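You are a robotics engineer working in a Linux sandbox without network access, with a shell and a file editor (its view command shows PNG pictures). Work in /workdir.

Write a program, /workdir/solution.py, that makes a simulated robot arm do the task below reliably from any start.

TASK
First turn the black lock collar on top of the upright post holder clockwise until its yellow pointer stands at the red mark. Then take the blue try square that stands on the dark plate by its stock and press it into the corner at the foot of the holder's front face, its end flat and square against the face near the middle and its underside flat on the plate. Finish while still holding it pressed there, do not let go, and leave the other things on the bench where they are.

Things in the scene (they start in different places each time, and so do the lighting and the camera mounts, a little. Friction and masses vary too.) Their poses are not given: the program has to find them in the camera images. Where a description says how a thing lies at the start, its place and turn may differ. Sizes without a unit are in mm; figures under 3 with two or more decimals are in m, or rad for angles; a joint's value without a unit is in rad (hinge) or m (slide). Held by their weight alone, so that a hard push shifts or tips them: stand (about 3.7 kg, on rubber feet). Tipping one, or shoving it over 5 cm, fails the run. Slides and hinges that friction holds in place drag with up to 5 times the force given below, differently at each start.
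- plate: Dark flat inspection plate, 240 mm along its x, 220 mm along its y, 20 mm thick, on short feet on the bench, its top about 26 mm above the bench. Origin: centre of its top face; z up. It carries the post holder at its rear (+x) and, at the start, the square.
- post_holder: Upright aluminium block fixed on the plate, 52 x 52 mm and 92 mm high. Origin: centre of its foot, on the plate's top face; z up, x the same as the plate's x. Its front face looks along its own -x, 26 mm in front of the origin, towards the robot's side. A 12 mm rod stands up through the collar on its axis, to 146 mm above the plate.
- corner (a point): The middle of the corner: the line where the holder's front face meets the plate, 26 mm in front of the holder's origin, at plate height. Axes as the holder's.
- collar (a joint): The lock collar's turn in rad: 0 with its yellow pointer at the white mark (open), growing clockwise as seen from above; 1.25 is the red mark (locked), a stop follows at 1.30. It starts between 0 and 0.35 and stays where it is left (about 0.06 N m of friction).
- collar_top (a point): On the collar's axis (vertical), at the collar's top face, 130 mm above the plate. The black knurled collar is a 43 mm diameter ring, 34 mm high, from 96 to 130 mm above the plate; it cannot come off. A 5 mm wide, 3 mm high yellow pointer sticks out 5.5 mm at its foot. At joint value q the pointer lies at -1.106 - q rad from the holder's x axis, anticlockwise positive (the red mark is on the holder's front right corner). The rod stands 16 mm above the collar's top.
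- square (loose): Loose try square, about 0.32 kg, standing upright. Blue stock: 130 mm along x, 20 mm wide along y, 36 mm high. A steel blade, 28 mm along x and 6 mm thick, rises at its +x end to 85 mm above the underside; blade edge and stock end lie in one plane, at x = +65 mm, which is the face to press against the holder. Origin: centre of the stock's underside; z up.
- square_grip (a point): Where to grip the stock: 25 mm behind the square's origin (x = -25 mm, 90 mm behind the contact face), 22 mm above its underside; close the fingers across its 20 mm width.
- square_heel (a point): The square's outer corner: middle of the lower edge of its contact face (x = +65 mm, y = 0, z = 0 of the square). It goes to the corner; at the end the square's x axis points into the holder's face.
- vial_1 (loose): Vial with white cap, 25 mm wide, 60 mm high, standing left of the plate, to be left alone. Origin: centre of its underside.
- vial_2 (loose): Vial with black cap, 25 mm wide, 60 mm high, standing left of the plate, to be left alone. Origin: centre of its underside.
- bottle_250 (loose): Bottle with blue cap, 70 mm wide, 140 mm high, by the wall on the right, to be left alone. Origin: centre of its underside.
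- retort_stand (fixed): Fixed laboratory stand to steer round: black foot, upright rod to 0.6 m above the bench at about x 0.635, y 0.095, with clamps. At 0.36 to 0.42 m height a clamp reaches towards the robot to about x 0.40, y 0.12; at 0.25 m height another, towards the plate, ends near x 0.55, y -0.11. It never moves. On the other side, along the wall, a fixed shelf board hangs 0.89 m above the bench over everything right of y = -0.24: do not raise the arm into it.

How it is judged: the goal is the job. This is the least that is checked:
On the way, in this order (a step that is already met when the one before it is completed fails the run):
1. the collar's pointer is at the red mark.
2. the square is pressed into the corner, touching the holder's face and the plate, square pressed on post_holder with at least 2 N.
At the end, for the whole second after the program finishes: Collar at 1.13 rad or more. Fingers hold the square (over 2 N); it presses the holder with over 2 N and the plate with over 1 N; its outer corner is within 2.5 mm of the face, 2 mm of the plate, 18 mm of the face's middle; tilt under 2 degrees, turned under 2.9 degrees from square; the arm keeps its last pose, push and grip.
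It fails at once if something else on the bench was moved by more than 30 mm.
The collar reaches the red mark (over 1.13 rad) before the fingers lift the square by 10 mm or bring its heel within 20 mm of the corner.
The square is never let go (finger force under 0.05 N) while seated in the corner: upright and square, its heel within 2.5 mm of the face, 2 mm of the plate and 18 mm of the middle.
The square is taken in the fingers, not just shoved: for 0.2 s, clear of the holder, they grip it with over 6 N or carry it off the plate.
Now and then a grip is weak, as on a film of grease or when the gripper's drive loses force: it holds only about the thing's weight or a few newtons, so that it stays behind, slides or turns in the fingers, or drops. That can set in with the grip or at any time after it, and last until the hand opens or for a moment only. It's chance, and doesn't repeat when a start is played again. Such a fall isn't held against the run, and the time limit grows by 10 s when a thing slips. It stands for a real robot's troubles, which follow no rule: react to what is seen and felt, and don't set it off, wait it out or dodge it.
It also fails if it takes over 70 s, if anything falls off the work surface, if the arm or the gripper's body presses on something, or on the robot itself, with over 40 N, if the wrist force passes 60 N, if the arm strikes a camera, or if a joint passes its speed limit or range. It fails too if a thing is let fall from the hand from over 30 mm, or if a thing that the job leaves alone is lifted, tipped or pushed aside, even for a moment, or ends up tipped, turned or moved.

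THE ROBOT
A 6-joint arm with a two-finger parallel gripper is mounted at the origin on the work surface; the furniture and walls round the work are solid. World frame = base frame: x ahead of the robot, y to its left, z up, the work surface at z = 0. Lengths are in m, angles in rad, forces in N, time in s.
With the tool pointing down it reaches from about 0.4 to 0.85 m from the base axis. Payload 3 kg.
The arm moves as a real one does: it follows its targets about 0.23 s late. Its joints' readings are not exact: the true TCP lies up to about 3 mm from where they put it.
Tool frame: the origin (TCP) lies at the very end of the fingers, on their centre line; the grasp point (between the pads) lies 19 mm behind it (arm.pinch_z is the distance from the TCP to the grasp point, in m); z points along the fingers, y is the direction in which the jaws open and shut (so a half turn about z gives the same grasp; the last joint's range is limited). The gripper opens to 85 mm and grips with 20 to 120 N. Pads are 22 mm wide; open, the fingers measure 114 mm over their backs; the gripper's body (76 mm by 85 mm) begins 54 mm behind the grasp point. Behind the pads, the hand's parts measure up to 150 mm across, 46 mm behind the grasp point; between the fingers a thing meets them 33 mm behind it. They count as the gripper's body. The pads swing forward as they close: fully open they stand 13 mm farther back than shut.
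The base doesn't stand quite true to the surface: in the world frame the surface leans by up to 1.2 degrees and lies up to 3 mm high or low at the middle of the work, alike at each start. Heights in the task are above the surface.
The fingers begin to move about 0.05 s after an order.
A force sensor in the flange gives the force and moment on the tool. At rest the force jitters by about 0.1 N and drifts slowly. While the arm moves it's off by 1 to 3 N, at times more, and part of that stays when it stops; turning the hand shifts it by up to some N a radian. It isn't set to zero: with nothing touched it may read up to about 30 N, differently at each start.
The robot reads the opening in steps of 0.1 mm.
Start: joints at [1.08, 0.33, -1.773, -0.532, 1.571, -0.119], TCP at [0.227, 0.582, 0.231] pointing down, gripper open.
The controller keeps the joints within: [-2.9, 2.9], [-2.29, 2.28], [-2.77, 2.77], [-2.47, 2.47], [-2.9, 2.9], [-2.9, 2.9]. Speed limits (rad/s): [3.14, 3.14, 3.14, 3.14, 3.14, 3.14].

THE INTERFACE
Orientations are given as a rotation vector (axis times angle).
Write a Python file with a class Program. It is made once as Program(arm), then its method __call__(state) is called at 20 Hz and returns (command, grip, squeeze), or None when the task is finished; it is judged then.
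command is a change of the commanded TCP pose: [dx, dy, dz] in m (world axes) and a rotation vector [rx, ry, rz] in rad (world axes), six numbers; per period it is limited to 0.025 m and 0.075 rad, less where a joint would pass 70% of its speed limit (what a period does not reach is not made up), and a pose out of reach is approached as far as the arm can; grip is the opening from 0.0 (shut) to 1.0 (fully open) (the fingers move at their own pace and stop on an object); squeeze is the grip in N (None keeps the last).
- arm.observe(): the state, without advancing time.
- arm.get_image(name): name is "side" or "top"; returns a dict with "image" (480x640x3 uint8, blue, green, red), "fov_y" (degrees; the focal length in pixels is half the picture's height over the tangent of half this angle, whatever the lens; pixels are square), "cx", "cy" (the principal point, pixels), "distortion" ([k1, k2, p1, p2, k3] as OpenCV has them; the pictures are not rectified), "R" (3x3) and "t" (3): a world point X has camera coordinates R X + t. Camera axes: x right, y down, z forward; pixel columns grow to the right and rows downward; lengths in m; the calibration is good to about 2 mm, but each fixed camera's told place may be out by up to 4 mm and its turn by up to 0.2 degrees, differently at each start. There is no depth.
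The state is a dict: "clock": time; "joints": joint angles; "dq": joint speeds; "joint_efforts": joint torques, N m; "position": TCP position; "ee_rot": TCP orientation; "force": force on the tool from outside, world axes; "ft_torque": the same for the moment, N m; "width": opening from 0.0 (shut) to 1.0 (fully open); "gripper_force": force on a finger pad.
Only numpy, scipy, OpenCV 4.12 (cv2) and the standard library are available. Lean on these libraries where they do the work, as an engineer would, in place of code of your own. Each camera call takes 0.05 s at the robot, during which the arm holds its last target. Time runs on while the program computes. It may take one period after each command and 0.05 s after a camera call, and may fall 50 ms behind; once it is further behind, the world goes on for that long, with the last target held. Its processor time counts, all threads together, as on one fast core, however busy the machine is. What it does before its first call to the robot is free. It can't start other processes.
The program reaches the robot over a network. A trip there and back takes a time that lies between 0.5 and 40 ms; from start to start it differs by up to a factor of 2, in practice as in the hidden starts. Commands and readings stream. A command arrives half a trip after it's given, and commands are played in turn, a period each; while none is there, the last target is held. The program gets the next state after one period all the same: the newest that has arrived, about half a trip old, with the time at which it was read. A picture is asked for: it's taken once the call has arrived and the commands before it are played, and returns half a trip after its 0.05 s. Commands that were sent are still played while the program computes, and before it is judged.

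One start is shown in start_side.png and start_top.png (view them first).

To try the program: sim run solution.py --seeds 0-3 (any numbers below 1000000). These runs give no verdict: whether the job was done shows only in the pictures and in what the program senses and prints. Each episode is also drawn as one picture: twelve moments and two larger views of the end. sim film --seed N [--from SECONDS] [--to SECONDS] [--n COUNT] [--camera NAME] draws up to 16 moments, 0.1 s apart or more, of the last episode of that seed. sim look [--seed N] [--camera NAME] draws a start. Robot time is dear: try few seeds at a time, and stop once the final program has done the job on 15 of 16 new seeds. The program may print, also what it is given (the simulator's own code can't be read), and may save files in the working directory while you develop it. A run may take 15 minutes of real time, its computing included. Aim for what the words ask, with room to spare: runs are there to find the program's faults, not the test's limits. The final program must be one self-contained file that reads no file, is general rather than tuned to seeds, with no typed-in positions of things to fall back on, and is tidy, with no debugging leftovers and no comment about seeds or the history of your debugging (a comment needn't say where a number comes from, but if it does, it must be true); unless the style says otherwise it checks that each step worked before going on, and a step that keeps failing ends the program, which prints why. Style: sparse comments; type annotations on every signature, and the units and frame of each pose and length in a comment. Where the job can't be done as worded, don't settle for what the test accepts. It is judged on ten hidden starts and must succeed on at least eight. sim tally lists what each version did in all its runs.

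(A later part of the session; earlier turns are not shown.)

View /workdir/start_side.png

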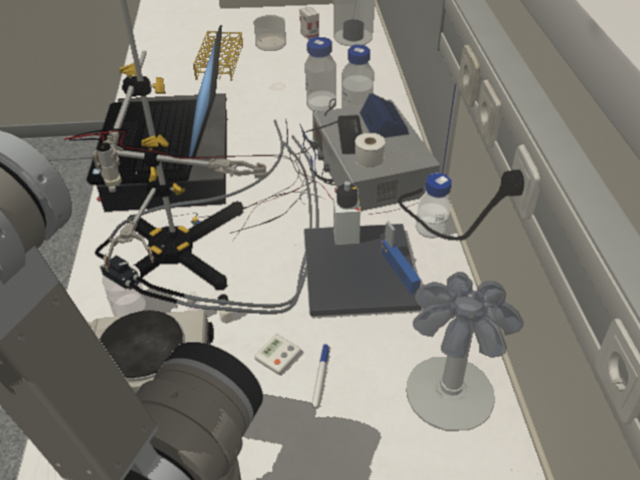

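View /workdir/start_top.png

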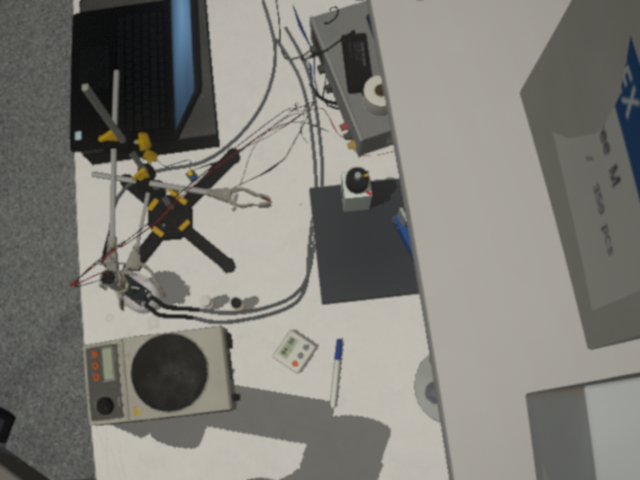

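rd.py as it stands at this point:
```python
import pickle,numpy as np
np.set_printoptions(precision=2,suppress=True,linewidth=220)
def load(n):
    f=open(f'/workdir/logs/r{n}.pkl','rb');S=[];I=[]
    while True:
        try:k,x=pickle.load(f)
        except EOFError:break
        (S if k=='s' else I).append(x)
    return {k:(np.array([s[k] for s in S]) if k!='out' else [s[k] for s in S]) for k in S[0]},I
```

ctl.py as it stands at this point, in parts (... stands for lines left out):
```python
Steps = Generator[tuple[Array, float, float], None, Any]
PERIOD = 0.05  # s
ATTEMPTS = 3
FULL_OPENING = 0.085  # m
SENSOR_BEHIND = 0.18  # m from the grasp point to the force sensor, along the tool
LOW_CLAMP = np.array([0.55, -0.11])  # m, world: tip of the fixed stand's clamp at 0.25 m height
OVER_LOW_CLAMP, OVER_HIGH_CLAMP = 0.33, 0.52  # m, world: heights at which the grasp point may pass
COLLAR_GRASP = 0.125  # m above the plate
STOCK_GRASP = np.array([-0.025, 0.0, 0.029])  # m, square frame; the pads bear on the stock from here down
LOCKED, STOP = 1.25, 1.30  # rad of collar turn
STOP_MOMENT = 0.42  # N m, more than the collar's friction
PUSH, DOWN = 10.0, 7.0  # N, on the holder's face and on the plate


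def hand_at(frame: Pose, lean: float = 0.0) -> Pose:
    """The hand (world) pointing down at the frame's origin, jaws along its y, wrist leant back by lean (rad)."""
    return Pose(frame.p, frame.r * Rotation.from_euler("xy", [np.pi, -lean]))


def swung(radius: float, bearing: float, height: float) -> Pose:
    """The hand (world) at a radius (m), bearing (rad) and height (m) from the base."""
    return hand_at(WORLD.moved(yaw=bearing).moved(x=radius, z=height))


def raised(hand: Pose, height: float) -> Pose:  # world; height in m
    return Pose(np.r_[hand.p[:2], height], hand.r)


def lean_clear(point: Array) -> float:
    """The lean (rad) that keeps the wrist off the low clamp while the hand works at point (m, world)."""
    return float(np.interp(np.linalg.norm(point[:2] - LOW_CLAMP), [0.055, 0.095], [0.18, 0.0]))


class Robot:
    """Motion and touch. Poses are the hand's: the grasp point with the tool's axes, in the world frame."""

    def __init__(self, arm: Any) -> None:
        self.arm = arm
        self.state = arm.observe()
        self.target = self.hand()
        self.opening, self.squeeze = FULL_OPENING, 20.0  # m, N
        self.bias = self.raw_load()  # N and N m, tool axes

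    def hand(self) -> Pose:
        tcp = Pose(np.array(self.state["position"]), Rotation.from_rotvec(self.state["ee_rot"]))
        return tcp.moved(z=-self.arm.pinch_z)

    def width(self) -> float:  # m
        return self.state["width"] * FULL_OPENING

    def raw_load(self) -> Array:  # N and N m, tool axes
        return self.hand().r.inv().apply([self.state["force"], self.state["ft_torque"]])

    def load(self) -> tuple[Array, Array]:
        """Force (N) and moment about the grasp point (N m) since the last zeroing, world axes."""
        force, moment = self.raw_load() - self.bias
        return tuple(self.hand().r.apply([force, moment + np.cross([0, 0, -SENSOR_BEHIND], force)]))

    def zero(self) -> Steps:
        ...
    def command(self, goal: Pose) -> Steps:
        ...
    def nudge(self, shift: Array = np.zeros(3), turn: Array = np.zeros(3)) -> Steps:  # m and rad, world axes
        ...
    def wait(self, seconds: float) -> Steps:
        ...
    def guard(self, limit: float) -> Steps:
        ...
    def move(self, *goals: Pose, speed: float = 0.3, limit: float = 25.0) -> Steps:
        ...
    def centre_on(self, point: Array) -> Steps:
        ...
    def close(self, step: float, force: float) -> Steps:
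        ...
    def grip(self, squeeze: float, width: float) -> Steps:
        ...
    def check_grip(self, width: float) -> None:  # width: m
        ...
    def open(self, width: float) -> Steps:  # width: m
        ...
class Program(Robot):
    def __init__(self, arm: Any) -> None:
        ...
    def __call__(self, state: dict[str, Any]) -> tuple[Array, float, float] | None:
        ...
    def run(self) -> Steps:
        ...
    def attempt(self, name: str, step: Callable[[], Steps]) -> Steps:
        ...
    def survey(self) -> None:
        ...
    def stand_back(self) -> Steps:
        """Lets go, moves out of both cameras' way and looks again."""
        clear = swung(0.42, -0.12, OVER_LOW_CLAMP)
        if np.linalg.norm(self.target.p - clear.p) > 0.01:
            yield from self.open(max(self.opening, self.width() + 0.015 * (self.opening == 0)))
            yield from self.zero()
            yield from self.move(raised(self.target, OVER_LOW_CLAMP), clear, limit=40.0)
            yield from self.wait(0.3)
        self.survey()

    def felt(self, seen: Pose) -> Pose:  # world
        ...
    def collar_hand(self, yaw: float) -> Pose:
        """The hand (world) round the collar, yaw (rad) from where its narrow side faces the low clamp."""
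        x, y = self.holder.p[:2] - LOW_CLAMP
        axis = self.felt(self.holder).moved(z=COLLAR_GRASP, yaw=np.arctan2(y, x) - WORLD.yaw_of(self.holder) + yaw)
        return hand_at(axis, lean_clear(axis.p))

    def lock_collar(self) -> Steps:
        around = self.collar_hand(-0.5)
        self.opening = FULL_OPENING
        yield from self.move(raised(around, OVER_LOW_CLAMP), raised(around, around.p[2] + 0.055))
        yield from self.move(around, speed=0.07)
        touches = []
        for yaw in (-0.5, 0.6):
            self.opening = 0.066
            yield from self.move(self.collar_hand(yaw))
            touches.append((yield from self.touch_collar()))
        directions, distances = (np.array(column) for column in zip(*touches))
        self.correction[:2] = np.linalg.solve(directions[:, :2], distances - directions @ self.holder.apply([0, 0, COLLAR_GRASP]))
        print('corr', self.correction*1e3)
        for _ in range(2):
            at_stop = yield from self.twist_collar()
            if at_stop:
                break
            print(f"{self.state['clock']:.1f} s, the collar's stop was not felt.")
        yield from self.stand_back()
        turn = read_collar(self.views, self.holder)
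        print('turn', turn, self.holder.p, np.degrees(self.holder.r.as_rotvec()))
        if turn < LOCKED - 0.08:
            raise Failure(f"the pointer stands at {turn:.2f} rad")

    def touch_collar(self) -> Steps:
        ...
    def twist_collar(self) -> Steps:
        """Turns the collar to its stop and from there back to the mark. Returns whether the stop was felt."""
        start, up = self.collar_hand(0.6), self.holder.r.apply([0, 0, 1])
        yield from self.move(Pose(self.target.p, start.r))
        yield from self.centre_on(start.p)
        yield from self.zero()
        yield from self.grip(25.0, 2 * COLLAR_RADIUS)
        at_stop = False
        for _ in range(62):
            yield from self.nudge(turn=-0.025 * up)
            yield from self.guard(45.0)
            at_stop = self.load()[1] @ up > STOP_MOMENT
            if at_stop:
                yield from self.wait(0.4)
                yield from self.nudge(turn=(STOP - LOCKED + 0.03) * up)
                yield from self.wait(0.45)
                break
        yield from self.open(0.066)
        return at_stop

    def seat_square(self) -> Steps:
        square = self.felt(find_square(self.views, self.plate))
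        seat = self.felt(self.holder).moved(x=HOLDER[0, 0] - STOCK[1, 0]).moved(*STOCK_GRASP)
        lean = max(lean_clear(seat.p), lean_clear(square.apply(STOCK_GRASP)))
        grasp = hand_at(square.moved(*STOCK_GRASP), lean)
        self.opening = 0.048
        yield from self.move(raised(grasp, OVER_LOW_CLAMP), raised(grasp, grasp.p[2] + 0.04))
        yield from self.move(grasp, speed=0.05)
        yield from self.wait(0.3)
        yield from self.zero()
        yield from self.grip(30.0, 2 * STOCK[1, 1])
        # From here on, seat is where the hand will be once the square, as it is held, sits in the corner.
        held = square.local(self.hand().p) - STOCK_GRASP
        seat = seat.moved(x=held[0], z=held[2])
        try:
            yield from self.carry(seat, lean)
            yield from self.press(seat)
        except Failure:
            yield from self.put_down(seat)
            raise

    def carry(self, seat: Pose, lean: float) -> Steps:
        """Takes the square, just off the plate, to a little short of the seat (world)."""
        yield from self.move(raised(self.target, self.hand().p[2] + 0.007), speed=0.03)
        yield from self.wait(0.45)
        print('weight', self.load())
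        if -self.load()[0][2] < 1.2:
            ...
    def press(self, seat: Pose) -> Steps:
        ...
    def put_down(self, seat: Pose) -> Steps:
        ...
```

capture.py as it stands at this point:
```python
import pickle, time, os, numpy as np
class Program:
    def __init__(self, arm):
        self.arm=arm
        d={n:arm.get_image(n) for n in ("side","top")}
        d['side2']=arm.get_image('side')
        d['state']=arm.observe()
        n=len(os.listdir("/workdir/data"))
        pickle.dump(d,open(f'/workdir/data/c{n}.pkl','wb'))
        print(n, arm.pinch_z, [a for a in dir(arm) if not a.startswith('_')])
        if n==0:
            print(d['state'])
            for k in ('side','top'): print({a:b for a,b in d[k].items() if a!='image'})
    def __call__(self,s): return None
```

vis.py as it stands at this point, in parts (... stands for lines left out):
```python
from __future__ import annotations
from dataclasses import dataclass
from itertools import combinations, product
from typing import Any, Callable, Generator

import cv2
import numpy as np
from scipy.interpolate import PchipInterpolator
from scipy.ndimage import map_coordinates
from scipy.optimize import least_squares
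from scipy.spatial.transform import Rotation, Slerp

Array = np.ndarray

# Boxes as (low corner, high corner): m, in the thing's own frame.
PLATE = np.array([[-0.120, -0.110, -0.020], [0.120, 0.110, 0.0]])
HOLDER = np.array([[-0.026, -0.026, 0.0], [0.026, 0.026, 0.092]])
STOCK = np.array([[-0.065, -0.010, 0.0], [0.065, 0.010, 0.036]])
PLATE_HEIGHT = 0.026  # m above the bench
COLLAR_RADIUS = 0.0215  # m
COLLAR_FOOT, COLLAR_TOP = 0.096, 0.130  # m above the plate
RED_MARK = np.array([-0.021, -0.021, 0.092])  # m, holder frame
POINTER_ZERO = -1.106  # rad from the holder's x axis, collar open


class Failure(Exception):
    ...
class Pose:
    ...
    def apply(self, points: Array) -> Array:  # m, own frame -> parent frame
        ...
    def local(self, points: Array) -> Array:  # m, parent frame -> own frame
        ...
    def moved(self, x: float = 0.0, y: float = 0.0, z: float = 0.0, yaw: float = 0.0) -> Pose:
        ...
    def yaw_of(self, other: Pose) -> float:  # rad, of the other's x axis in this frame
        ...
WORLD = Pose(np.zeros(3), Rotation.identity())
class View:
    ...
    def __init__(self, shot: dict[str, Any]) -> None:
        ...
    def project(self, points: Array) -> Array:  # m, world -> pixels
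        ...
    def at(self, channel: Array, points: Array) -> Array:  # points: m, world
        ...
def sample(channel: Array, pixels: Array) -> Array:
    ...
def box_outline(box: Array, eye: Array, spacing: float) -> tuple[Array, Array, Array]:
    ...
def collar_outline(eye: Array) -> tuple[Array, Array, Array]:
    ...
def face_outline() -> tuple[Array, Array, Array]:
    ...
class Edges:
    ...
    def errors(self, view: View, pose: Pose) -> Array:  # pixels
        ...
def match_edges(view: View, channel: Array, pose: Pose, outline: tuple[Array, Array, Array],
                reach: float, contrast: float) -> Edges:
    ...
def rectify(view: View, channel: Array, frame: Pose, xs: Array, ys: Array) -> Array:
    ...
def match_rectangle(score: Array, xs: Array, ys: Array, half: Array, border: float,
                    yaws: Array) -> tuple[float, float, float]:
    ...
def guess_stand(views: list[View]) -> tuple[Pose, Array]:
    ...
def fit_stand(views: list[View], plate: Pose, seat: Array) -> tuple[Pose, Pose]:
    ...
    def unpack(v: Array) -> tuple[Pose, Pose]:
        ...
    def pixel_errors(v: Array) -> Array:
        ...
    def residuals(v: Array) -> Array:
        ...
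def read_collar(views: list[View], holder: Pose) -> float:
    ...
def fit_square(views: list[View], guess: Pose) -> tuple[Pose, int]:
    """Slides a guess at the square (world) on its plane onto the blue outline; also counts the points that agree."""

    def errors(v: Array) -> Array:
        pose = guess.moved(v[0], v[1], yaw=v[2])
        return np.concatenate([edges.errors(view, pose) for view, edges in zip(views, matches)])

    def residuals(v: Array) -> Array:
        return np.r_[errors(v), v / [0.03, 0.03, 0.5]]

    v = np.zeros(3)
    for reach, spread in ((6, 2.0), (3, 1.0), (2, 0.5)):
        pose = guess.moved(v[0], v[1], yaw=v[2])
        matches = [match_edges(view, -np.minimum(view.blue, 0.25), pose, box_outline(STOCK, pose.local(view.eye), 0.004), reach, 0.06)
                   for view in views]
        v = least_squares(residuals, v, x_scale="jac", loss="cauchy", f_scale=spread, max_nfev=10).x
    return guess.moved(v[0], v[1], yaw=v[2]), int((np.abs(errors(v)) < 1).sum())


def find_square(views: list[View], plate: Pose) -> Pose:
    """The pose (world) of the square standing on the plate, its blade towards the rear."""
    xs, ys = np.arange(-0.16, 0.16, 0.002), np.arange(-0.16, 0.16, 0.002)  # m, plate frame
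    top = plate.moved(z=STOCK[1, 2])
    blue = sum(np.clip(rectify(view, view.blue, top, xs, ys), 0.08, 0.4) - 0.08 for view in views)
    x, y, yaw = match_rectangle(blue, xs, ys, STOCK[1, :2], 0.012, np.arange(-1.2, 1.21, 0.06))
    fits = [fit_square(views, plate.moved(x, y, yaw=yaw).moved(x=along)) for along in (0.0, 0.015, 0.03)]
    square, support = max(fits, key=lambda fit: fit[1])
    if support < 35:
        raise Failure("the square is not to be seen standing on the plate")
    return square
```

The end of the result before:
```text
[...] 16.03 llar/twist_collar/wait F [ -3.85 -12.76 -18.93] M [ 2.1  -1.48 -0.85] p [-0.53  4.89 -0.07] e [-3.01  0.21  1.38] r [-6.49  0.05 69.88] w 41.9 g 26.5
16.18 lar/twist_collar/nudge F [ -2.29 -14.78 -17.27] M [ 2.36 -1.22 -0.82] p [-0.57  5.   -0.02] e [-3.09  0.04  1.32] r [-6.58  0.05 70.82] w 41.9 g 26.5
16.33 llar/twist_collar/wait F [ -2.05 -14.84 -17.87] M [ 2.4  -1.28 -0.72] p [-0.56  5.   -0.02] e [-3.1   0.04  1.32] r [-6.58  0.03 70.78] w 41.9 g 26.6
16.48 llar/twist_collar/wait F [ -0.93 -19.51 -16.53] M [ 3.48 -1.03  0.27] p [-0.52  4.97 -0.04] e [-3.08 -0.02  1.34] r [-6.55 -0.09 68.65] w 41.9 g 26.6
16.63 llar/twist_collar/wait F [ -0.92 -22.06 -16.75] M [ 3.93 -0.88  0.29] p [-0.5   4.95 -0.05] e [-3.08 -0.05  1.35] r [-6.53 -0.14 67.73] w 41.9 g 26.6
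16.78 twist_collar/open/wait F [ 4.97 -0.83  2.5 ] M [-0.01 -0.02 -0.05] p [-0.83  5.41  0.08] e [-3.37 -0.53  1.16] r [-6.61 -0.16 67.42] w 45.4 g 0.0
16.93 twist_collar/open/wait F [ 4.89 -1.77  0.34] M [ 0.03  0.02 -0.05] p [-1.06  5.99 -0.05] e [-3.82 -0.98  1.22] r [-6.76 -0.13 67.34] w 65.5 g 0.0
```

```bash
cd /workdir; python3 - <<'E'
s=open('ctl.py').read()
s=s.replace("self.bias = self.raw_load()  # N and N m, tool axes","self.bias = self.raw_load()  # N and N m, world axes")
s=s.replace('''# N and N m, tool axes
        return self.hand().r.inv().apply([self.state["force"], self.state["ft_torque"]])''','''# N and N m, world axes
        return np.array([self.state["force"], self.state["ft_torque"]])''')
s=s.replace('''return tuple(self.hand().r.apply([force, moment + np.cross([0, 0, -SENSOR_BEHIND], force)]))''','''return force, moment + np.cross(self.hand().r.apply([0, 0, -SENSOR_BEHIND]), force)''')
open('ctl.py','w').write(s)
E
cat > probe.py <<'E'

class Program(Program):
    def run(self):
        self.opening=0.066
        def at(d,a,yaw,z): return hand_at(WORLD.moved(LOW_CLAMP[0]+d*np.cos(a),LOW_CLAMP[1]+d*np.sin(a),z,yaw))
        yield from self.move(swung(0.45, 0.9, 0.45), swung(0.44, 0.5, OVER_HIGH_CLAMP), swung(0.44, 0.0, OVER_HIGH_CLAMP), at(.1,-.5,-.5,.33))
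        for a,yaw,z in ((-.5,.1,.155),(-1.05,-.45,.155),(-1.05,-1.7,.155),(-2.3,0.1,.075)):
            if z<.1:
                self.opening=0.02
                yield from self.move(at(.1,-1.6,-.5,.15),at(.085,a,yaw,.15))
            yield from self.move(at(.085,a,yaw,z))
            yield from self.wait(.4); yield from self.zero()
            for k in range(200):
                yield from self.nudge(-np.array([np.cos(a),np.sin(a),0])*.0003)
                if np.linalg.norm(self.load()[0])>3.5: break
            print(a,yaw,z,'dist',np.linalg.norm(self.hand().p[:2]-LOW_CLAMP),self.load())
            yield from self.move(at(.085,a,yaw,z),limit=40)
E
cat vis.py ctl.py probe.py log_tail.py > dev2.py; sim run dev2.py --seeds 10-10
mkdir -p data2; sed 's/n=len.*/n=f"{time.time():.4f}_{np.random.randint(1e6)}"/; s#/workdir/data/#/workdir/data2/#; /print(n,/d' capture.py > capture2.py; sim run capture2.py --seeds 100-139 | tail -1; ls data2 | wc -l
```

```text
seed 10: stopped at 47.03 s: the arm or the gripper's body pressed on something with over 40 N (arm wrist2 on retort_stand_c18) (47.03 s)
  peaks (forces smoothed over 0.04 s; joint_speed as a share of its limit): {'wrist_N': 5.14, 'joint_speed': 0.42}
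  printed:
    log 7
    -0.5 0.1 0.155 dist 0.04161810591864629 (array([ 2.933, -2.087,  0.8  ]), array([0.347, 0.447, 0.038]))
    -1.05 -0.45 0.155 dist 0.03403230685070641 (array([ 0.613, -2.473,  2.811]), array([0.449, 0.103, 0.04 ]))
    -1.05 -1.7 0.155 dist 0.03425238163061352 (array([ 0.818, -2.491,  3.065]), array([0.49 , 0.151, 0.004]))
    -2.3 0.1 0.075 dist 0.027922312833521524 (array([ 0.319,  0.156, -0.583]), array([-0.002,  0.027, -0.016]))
seed 10 drawn, picture: /workdir/pics/film_24_10.png
1 run
40 run
40
```

```bash
cd /workdir; python3 - <<'E'
from rd import *
from scipy.spatial.transform import Rotation as R
S,I=load(7)
for k in range(np.searchsorted(S['clock'],34),len(S['clock']),8): print('%.1f'%S['clock'][k],S['ph'][k],'%.1f %.1f'%(1e3*np.linalg.norm(S['position'][k,:2]-[.55,-.11]),1e3*np.linalg.norm(S['tp'][k,:2]-[.55,-.11])),S['joint_efforts'][k])
E
cat > tv3.py <<'E'
import pickle,time,glob
from vis import *
from multiprocessing import Pool
np.set_printoptions(precision=1,suppress=True,linewidth=200)
def one(f):
    d=pickle.load(open(f,'rb'))
    views=[View(d[n]) for n in('side','top')]
    try:
        pl,h=fit_stand(views,*guess_stand(views)); sq=find_square(views,pl); q=read_collar(views,h)
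    except Failure as e: return f,str(e),None
    seat=h.apply([-.116,0,0]);C=np.array([.55,-.11])
    R=[]
    vw=views[0]
    c=vw.project(pl.apply([0.0,-0.03,0.05])).astype(int)-[55,70];S=2
    im=cv2.resize(vw.image[c[1]:c[1]+130,c[0]:c[0]+110].astype(np.uint8),None,fx=S,fy=S,interpolation=cv2.INTER_CUBIC)
    g=lambda p:tuple(np.round((p-c+.5)*S-.5).astype(int))
    for P,B in((sq,STOCK),(h,HOLDER),(pl,PLATE)):
        for p in vw.project(P.apply(box_outline(B,P.local(vw.eye),.008)[0])): cv2.circle(im,g(p),0,(0,255,255),-1)
    return f[-10:],f"{h.p*1e3} {np.degrees(h.r.as_rotvec())} {pl.local(h.p)[:2]*1e3} q {q:.2f} sq {pl.local(sq.p)[:2]*1e3} {np.degrees(pl.yaw_of(sq)):.0f} dcol {1e3*np.linalg.norm(h.p[:2]-C):.0f} dseat {1e3*np.linalg.norm(seat[:2]-C):.0f} grip {sq.apply([-.025,0,0])[:2]*1e3}",im
if __name__=='__main__':
    r=Pool(4).map(one,sorted(glob.glob('data2/*')))
    for i,(a,b,c) in enumerate(r): print(100+i,b)
    T=[c for a,b,c in r if c is not None]
    while len(T)%8:T.append(T[0]*0)
    cv2.imwrite('z.png',np.vstack([np.hstack(T[i:i+8]) for i in range(0,len(T),8)]))
E
OMP_NUM_THREADS=1 python3 tv3.py
```

View /workdir/z.png

```text
34.0 move/command 69.0 87.9 [-15.91  -9.97  34.73   2.43   0.59  -1.52]
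34.4 move/command 88.4 97.9 [-16.55 -11.52  35.09   1.08   0.6   -1.84]
34.8 move/command 97.9 100.6 [-16.42 -66.4    2.05 -13.44   0.71  -2.02]
35.2 move/command 98.2 98.1 [-16.33 -69.74   1.56 -13.62   0.92  -1.97]
35.6 move/command 91.5 85.8 [-10.08 -66.97   0.22 -13.74   1.13  -1.66]
36.0 move/command 88.1 85.0 [ 15.05 -60.49   1.28 -13.37   1.28  -1.33]
36.4 wait/command 85.9 85.0 [ 15.19   0.64  -0.9  -15.05   1.63  -1.3 ]
36.8 zero/wait/command 85.2 85.0 [ 15.05  -7.45  -3.29 -13.29   1.49  -1.32]
37.2 nudge/command 84.4 83.2 [ 15.15  -6.86  -2.31 -13.21   1.65  -1.01]
37.6 nudge/command 82.5 80.8 [15.12 -6.86 13.9  -8.96  1.83  1.26]
38.0 nudge/command 79.6 78.4 [15.14 -6.9  27.2   0.76  1.34  1.31]
38.4 nudge/command 77.1 76.0 [15.12 -7.05 27.29  2.04  0.78  1.31]
38.8 nudge/command 74.8 73.6 [15.12 -7.13 27.36  2.03  0.22  1.33]
39.2 nudge/command 72.4 71.2 [15.12 -7.21 27.39  2.03 -0.4   1.33]
39.6 nudge/command 70.0 68.8 [15.11 -7.28 27.4   2.03 -0.94  1.32]
40.0 nudge/command 67.6 66.4 [15.11 -7.34 27.49  2.06 -1.52  1.33]
40.4 nudge/command 65.4 64.0 [15.1  -7.45 27.53  2.04 -1.45  1.32]
40.8 nudge/command 63.0 61.6 [15.12 -7.49 27.55  2.04 -1.25  1.34]
41.2 nudge/command 60.6 59.2 [15.12 -7.6  27.61  2.04 -1.02  1.34]
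41.6 nudge/command 58.2 56.8 [15.1  -7.67 27.66  2.05 -0.77  1.3 ]
42.0 nudge/command 55.8 54.4 [15.13 -7.75 27.69  2.06 -0.58  1.32]
42.4 nudge/command 53.4 52.0 [15.13 -7.83 27.75  2.04 -0.36  1.33]
42.8 nudge/command 51.0 49.6 [15.12 -7.9  27.8   2.05 -0.14  1.33]
43.2 nudge/command 48.6 47.2 [15.14 -7.98 27.82  2.06  0.08  1.33]
43.6 nudge/command 46.2 44.8 [15.11 -8.08 27.9   2.06  0.28  1.31]
44.0 nudge/command 43.8 42.4 [15.12 -8.15 27.94  2.04  0.47  1.3 ]
44.4 nudge/command 41.4 40.0 [15.1  -8.26 27.99  2.06  0.67  1.32]
44.8 nudge/command 39.0 37.6 [15.14 -8.31 28.04  2.05  0.87  1.32]
45.2 nudge/command 36.6 35.2 [15.11 -8.4  28.08  2.06  1.1   1.33]
45.6 nudge/command 34.2 32.8 [15.1  -8.51 28.1   2.04  1.28  1.32]
46.0 nudge/command 31.8 30.4 [15.12 -8.59 28.17  2.05  1.45  1.31]
46.4 nudge/command 29.4 28.0 [15.12 -8.66 28.21  2.03  1.62  1.34]
46.8 nudge/command 28.2 25.6 [27.73 -7.5  29.86  2.5   1.83  1.34]
100 [ 621.6 -248.4   31.4] [ 0.3  0.1 -3.2] [84.7 18.5] q 0.29 sq [-33.9 -63.4] 1 dcol 156 dseat 139 grip [ 473.7 -322.6]
101 [ 610.8 -241.5   28.3] [ 0.6 -0.4 -6.6] [86.5 19. ] q 0.30 sq [  1.  -81.7] -7 dcol 145 dseat 130 grip [ 490.  -325.7]
102 [ 566.9 -300.1   26.5] [  0.3  -0.4 -11.6] [87.9 19.6] q 0.30 sq [-14.  -72.8] 10 dcol 191 dseat 193 grip [ 423.6 -369.4]
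103 [ 564.9 -219.7   25.8] [  0.6  -0.  -18.8] [86.7 20.8] q 0.19 sq [  2.2 -68.1] 24 dcol 111 dseat 119 grip [ 431.4 -279.2]
104 [ 616.5 -242.5   25.9] [  0.5  -0.2 -16.5] [87.  20.2] q 0.17 sq [-30.3 -64.8] 3 dcol 148 dseat 109 grip [ 455.6 -285. ]
105 [ 627.  -260.3   27.4] [ 0.7  0.1 -6.8] [85.5 20. ] q 0.14 sq [ -3.  -78.4] -6 dcol 169 dseat 142 grip [ 503.1 -341.9]
106 [ 630.7 -193.5   26.6] [ 0.5  0.1 -5.7] [85.6 19.3] q 0.13 sq [-28.4 -78.1] 9 dcol 116 dseat 80 grip [ 482.6 -280.5]
107 [ 624.8 -176.1   27.6] [ 0.1 -0.4  1. ] [86.8 19. ] q 0.03 sq [-22.9 -80.4] 27 dcol 100 dseat 80 grip [ 494.8 -289. ]
108 [ 592.1 -259.9   29.2] [  0.8   0.  -10. ] [85.5 20.1] q 0.11 sq [-37.  -80.2] 24 dcol 156 dseat 148 grip [ 429.7 -343.2]
109 [ 578.  -229.    26.6] [  0.7  -0.  -10.6] [85.8 20.2] q 0.14 sq [-18.7 -78.3] 7 dcol 122 dseat 130 grip [ 432.3 -305.2]
110 [ 549.5 -313.4   29.3] [ 0.7 -0.1 -1.3] [85.  19.5] q 0.10 sq [  8.2 -69.6] 27 dcol 203 dseat 232 grip [ 448.3 -411.7]
111 [ 604.3 -255.8   28.8] [ 0.5 -0.  -5.6] [86.5 19.6] q 0.02 sq [-38.7 -62.5] 16 dcol 156 dseat 148 grip [ 447.  -329.7]
112 [ 640.1 -281.7   27.8] [ 0.5 -0.1 -2.5] [85.6 18.7] q -0.03 sq [-25.  -61.7] -7 dcol 194 dseat 169 grip [ 501.4 -352.9]
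113 [ 593.7 -196.9   29.8] [  0.8   0.  -11.4] [85.4 20.5] q 0.21 sq [-35.5 -68.1] 20 dcol 97 dseat 95 grip [ 432.9 -263.7]
114 [ 560.7 -252.8   26.4] [ 0.5 -0.7  3.3] [87.  19.3] q 0.03 sq [-48.6 -81. ] 3 dcol 143 dseat 183 grip [ 406.2 -363.5]
115 [ 613.2 -284.4   26.4] [ 0.6 -0.5  0.1] [86.9 19.4] q 0.25 sq [-18.2 -69.4] 7 dcol 186 dseat 182 grip [ 483.6 -376.6]
116 [ 567.9 -309.6   26.5] [  1.1  -0.2 -10. ] [85.5 20. ] q 0.04 sq [-24.1 -77.5] 2 dcol 200 dseat 204 grip [ 418.3 -383.2]
117 [ 621.2 -210.4   29.4] [0.4 0.  5.1] [85.6 18.8] q 0.21 sq [-47.8 -76.2] 16 dcol 123 dseat 119 grip [ 473.6 -326.1]
118 [ 594.7 -195.7   27.8] [  0.8  -0.  -13.9] [85.9 20.3] q 0.11 sq [-21.2 -80.5] 25 dcol 97 dseat 89 grip [ 441.8 -272.5]
119 [ 645.6 -229.2   27.6] [  0.8  -0.4 -16. ] [86.9 20.4] q 0.14 sq [-10.2 -80.8] -13 dcol 153 dseat 89 grip [ 502.5 -287.5]
120 [ 591.4 -283.9   26.5] [ 0.5 -0.5 -3.5] [86.5 18.8] q 0.03 sq [-19.9 -66.3] 2 dcol 179 dseat 183 grip [ 455.1 -361.9]
121 [ 564.9 -312.6   24.9] [ 0.4 -0.1 -1.2] [85.6 19.2] q 0.28 sq [ 30.  -77.1] 2 dcol 203 dseat 224 grip [ 482.2 -408. ]
122 [ 606.6 -304.2   28.1] [  0.8   0.2 -14. ] [85.6 19.6] q 0.29 sq [ -8.2 -70.6] -11 dcol 202 dseat 175 grip [ 471.  -358.4]
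123 [ 566.3 -278.9   27.8] [  1.   -0.1 -14.6] [86.4 20.1] q 0.25 sq [-41.4 -62.7] -3 dcol 170 dseat 169 grip [ 397.9 -319.3]
124 [ 594.5 -202.4   27.5] [  0.7   0.1 -14.9] [86.1 20.2] q 0.04 sq [-42.9 -64.4] 23 dcol 103 dseat 92 grip [ 423.4 -254.6]
125 [ 582.9 -188.9   22.9] [ 0.6 -0.5  1.3] [87.2 19.6] q 0.08 sq [-15.2 -62.8] 11 dcol 85 dseat 116 grip [ 458.  -278.8]
126 [ 636.2 -238.4   27.4] [  0.7  -0.  -10.5] [85.8 20. ] q 0.17 sq [-15.3 -82.3] 7 dcol 155 dseat 111 grip [ 493.2 -319.1]
127 [ 651.7 -239.3   28.1] [  0.7  -0.4 -15.1] [86.6 20.8] q 0.21 sq [ -1.5 -64.6] 1 dcol 164 dseat 100 grip [ 520.1 -292.8]
128 [ 539.3 -250.5   26.1] [ 0.4 -0.2  5.4] [87.3 18.6] q 0.30 sq [-10.  -66.3] 1 dcol 141 dseat 197 grip [ 425.7 -346.8]
129 [ 620.1 -287.8   26.6] [ 0.6 -0.4 -8.4] [86.7 18.9] q 0.15 sq [-44.3 -70.7] 21 dcol 191 dseat 167 grip [ 453. -363.]
130 [ 594.9 -254.9   29. ] [ 0.5 -0.1 -8.4] [85.6 18.8] q 0.15 sq [-10.  -73.1] 7 dcol 152 dseat 146 grip [ 461.9 -331.2]
131 [ 555.  -207.1   28. ] [  0.8  -0.1 -15.7] [86.5 20.6] q 0.21 sq [-45.2 -59.8] 10 dcol 97 dseat 125 grip [ 381.5 -246.5]
132 [ 597.7 -267.5   26.2] [ 0.2 -0.2 -3.6] [85.5 18.7] q 0.18 sq [-20.1 -78.3] 22 dcol 165 dseat 165 grip [ 462.5 -365.3]
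133 [ 583.2 -226.2   28.6] [ 0.3 -0.2  1.2] [85.  18.2] q 0.09 sq [-22.6 -76. ] 12 dcol 121 dseat 145 grip [ 453.3 -328.3]
134 [ 584.5 -260.4   25.8] [ 0.6 -0.4  2.2] [86.6 19. ] q 0.06 sq [-33.9 -66.8] 13 dcol 154 dseat 175 grip [ 443.3 -357.6]
135 [ 579.4 -231.1   27.3] [ 0.5 -0.6  8.2] [87.2 19.6] q 0.28 sq [-38.5 -77.9] 7 dcol 125 dseat 162 grip [ 444.8 -352.1]
136 [ 593.7 -293.3   27.2] [ 0.9 -0.5 -9.4] [86.7 20.2] q 0.01 sq [ -5.7 -71. ] -5 dcol 188 dseat 179 grip [ 463.4 -361.8]
137 [ 566.8 -313.6   24.9] [ 0.7 -0.6 -2.1] [86.9 19.2] q -0.05 sq [-26.8 -73. ] 0 dcol 204 dseat 223 grip [ 424.8 -400.7]
138 [ 568.2 -235.9   26.4] [ 0.7 -0.6  6.9] [86.6 19.9] q -0.00 sq [ -5.2 -71.1] -7 dcol 127 dseat 170 grip [ 463.1 -337.2]
139 [ 542.9 -210.3   25.8] [  0.7  -0.1 -17.9] [86.  20.3] q 0.30 sq [ -2.1 -78.8] -4 dcol 101 dseat 134 grip [ 405.4 -268.1]
```

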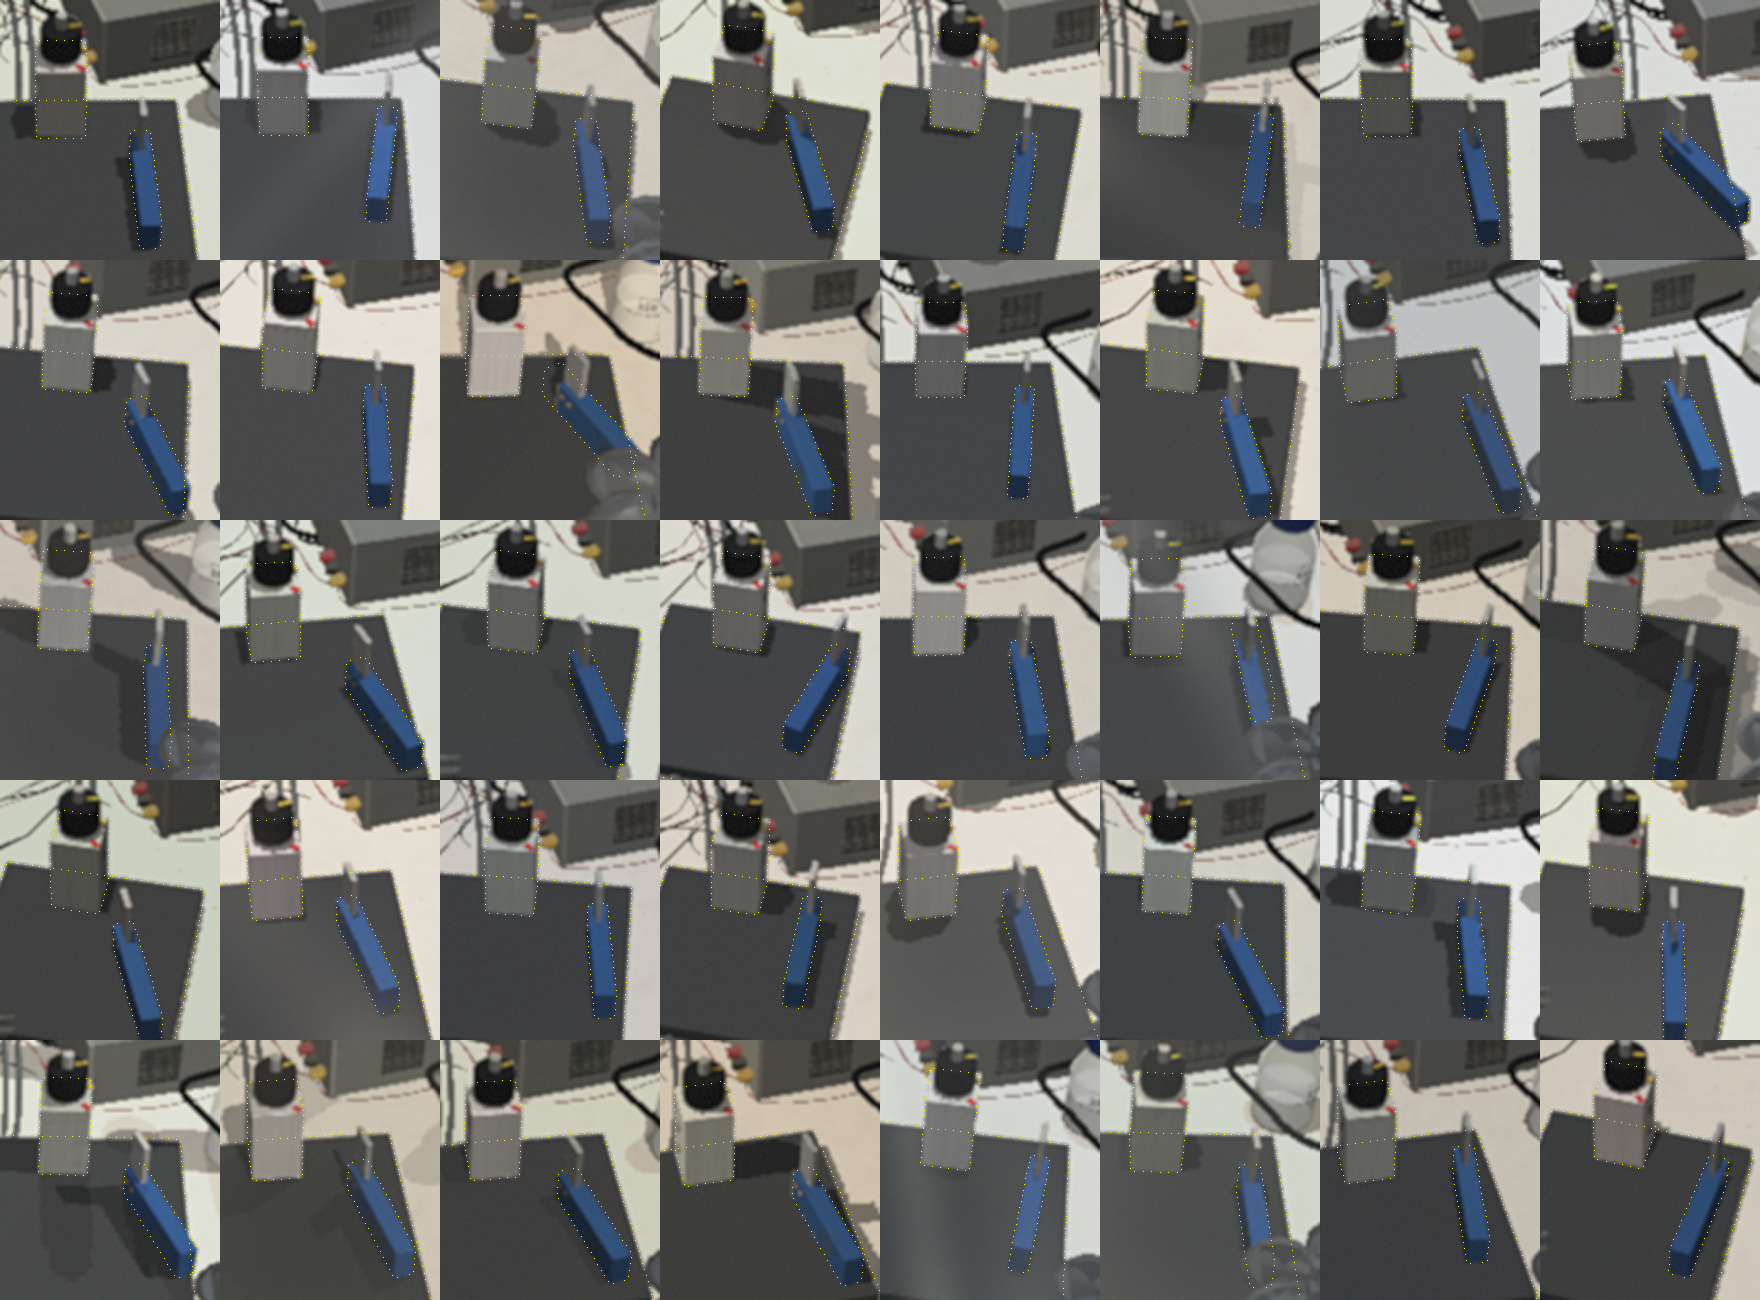

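```bash
cd /workdir; python3 - <<'E'
s=open('vis.py').read()
a=s.index("    fits = [fit_square");b=s.index("    if support < 35")
s=s[:a]+'''    square, _ = fit_square(views, plate.moved(x, y, yaw=yaw))
    # The tail may be hidden, so the place along the stock comes from where its blue meets the blade.
    along = np.arange(-0.04, 0.12, 0.001)  # m, square frame
    ridge = square.apply([[x, 0.0, STOCK[1, 2]] for x in along])
    blue = np.max([np.clip(view.at(view.blue, ridge), 0.08, 0.25) for view in views], axis=0)
    root = along[np.argmin(gaussian_filter1d(blue, 6, order=1, mode="nearest"))]
    square, support = fit_square(views, square.moved(x=root - BLADE_ROOT))
    print('root %.0f sup %d'%((root-BLADE_ROOT)*1e3,support), end=' ')
'''+s[b:]
s=s.replace("import map_coordinates","import gaussian_filter1d, map_coordinates")
s=s.replace("PLATE_HEIGHT = 0.026","BLADE_ROOT = 0.037  # m, square frame: x of the blade's inner edge\nPLATE_HEIGHT = 0.026")
s=s.replace("((6, 2.0), (3, 1.0), (2, 0.5))","((4, 2.0), (3, 1.0), (2, 0.5))")
open('vis.py','w').write(s)

s=open('ctl.py').read()
s=s.replace('''def hand_at(frame: Pose, lean: float = 0.0) -> Pose:
    """The hand (world) pointing down at the frame's origin, jaws along its y, wrist leant back by lean (rad)."""
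    return Pose(frame.p, frame.r * Rotation.from_euler("xy", [np.pi, -lean]))''','''def hand_at(frame: Pose) -> Pose:
    """The hand (world) pointing down at the frame's origin, its jaws along the frame's y."""
    return Pose(frame.p, frame.r * Rotation.from_euler("x", np.pi))''')
a=s.index("def lean_clear");b=s.index("class Robot")
s=s[:a]+s[b:]
s=s.replace('''        axis = self.felt(self.holder).moved(z=COLLAR_GRASP, yaw=np.arctan2(y, x) - WORLD.yaw_of(self.holder) + yaw)
        return hand_at(axis, lean_clear(axis.p))''','''        return hand_at(self.felt(self.holder).moved(z=COLLAR_GRASP, yaw=np.arctan2(y, x) - WORLD.yaw_of(self.holder) + yaw))''')
s=s.replace("        lean = max(lean_clear(seat.p), lean_clear(square.apply(STOCK_GRASP)))\n","").replace(", lean: float","").replace(", lean)",")")
s=s.replace("collar_hand(-0.5)","collar_hand(TWIST_END)").replace("(-0.5, 0.6)","(TWIST_END, TWIST_START)").replace("collar_hand(0.6)","collar_hand(TWIST_START)")
s=s.replace("STOP_MOMENT =","TWIST_START, TWIST_END = 0.7, -0.4  # rad of hand yaw, see collar_hand\nSTOP_MOMENT =")
s=s.replace('''            yield from self.open(max(self.opening, self.width() + 0.015 * (self.opening == 0)))
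''','''            if self.opening == 0:
                yield from self.open(self.width() + 0.025)
''')
open('ctl.py','w').write(s)
E
OMP_NUM_THREADS=1 python3 tv3.py | tr '\n' ' ' | grep -oE 'root -?[0-9]+ sup [0-9]+|1[0-3][0-9] the[a-z ]*' | tr '\n' ';'
cat > probe.py <<'E'

class Program(Program):
    def run(self):
        self.survey(); self.opening=0.019
        at=lambda x,y,z: hand_at(self.plate.moved(x,y,z+self.arm.pinch_z))
        yield from self.move(swung(0.45, 0.9, 0.45), swung(0.44, 0.5, OVER_HIGH_CLAMP), swung(0.44, 0.0, OVER_HIGH_CLAMP), at(-.08,-.01,.3),at(-.08,-.01,.04))
        for x,y in((-.09,-.01),(-.09,.085),(0,0.0)):
            yield from self.move(at(x,y,.02),speed=.15)
            yield from self.move(at(x,y,.006),speed=.04)
            yield from self.wait(.3); yield from self.zero()
            for k in range(100):
                yield from self.nudge(np.array([0,0,-.00015]))
                if self.load()[0][2]>3: break
            print(self.plate.local(self.hand().moved(z=self.arm.pinch_z).p)*1e3,self.hand().moved(z=self.arm.pinch_z).p*1e3)
            yield from self.move(at(x,y,.02),limit=50,speed=.1)
E
cat vis.py ctl.py probe.py log_tail.py > dev2.py; sim run dev2.py --seeds 8-9
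```

View /workdir/z.png

```text
root 1 sup 178;root -17 sup 50;root 4 sup 138;root 1 sup 176;root 2 sup 156;root 1 sup 123;root 0 sup 170;root 1 sup 170;root 2 sup 178;root -1 sup 159;root 3 sup 180;root 26 sup 138;root 7 sup 32;root 14 sup 152;root 2 sup 147;root 2 sup 163;root 2 sup 113;root 2 sup 143;root 1 sup 173;root 0 sup 163;root 1 sup 149;root 0 sup 117;root 27 sup 78;root 0 sup 139;root 2 sup 150;root 2 sup 164;root 2 sup 152;root 0 sup 90;root 4 sup 44;root 2 sup 171;root 1 sup 175;root 13 sup 150;root 0 sup 117;root 1 sup 160;root 2 sup 157;root 23 sup 169;root 1 sup 171;root 1 sup 181;root 1 sup 151;root 3 sup 143;121 the square is not to be seen standing on the plate ;seed 8: ran (21.67 s, 0.57 s of it while the program computed)
  peaks (forces smoothed over 0.04 s; joint_speed as a share of its limit): {'wrist_N': 17.88, 'joint_speed': 0.38}
  printed:
    log 8
    [-89.409  -5.885   0.791] [ 413.283 -208.036   27.307]
    [-89.469  89.012   1.019] [ 409.167 -113.232   28.255]
    [0.678 4.177 1.062] [ 502.853 -194.142   28.372]
    hold 19.3 [-0.4 -0.5 -0.9] 0.0
    hold 20.35 [-0.2 -0.1 -1. ] 0.0
seed 9: ran (22.02 s, 0.38 s of it while the program computed)
  peaks (forces smoothed over 0.04 s; joint_speed as a share of its limit): {'wrist_N': 14.41, 'joint_speed': 0.34}
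  printed:
    log 9
    [-89.044   5.236   2.977] [ 415.081 -316.698   26.288]
    [-88.601  99.591   2.812] [ 411.821 -222.401   27.137]
    [ 1.283 14.356  3.175] [ 504.976 -304.048   27.245]
    hold 19.6583 [ 0.9 -0.3 -0.6] 0.0
    hold 20.7083 [ 1.1 -0.2 -0.4] 0.0
seed 8 drawn, picture: /workdir/pics/film_66_8.png
seed 9 drawn, picture: /workdir/pics/film_66_9.png
2 run
```

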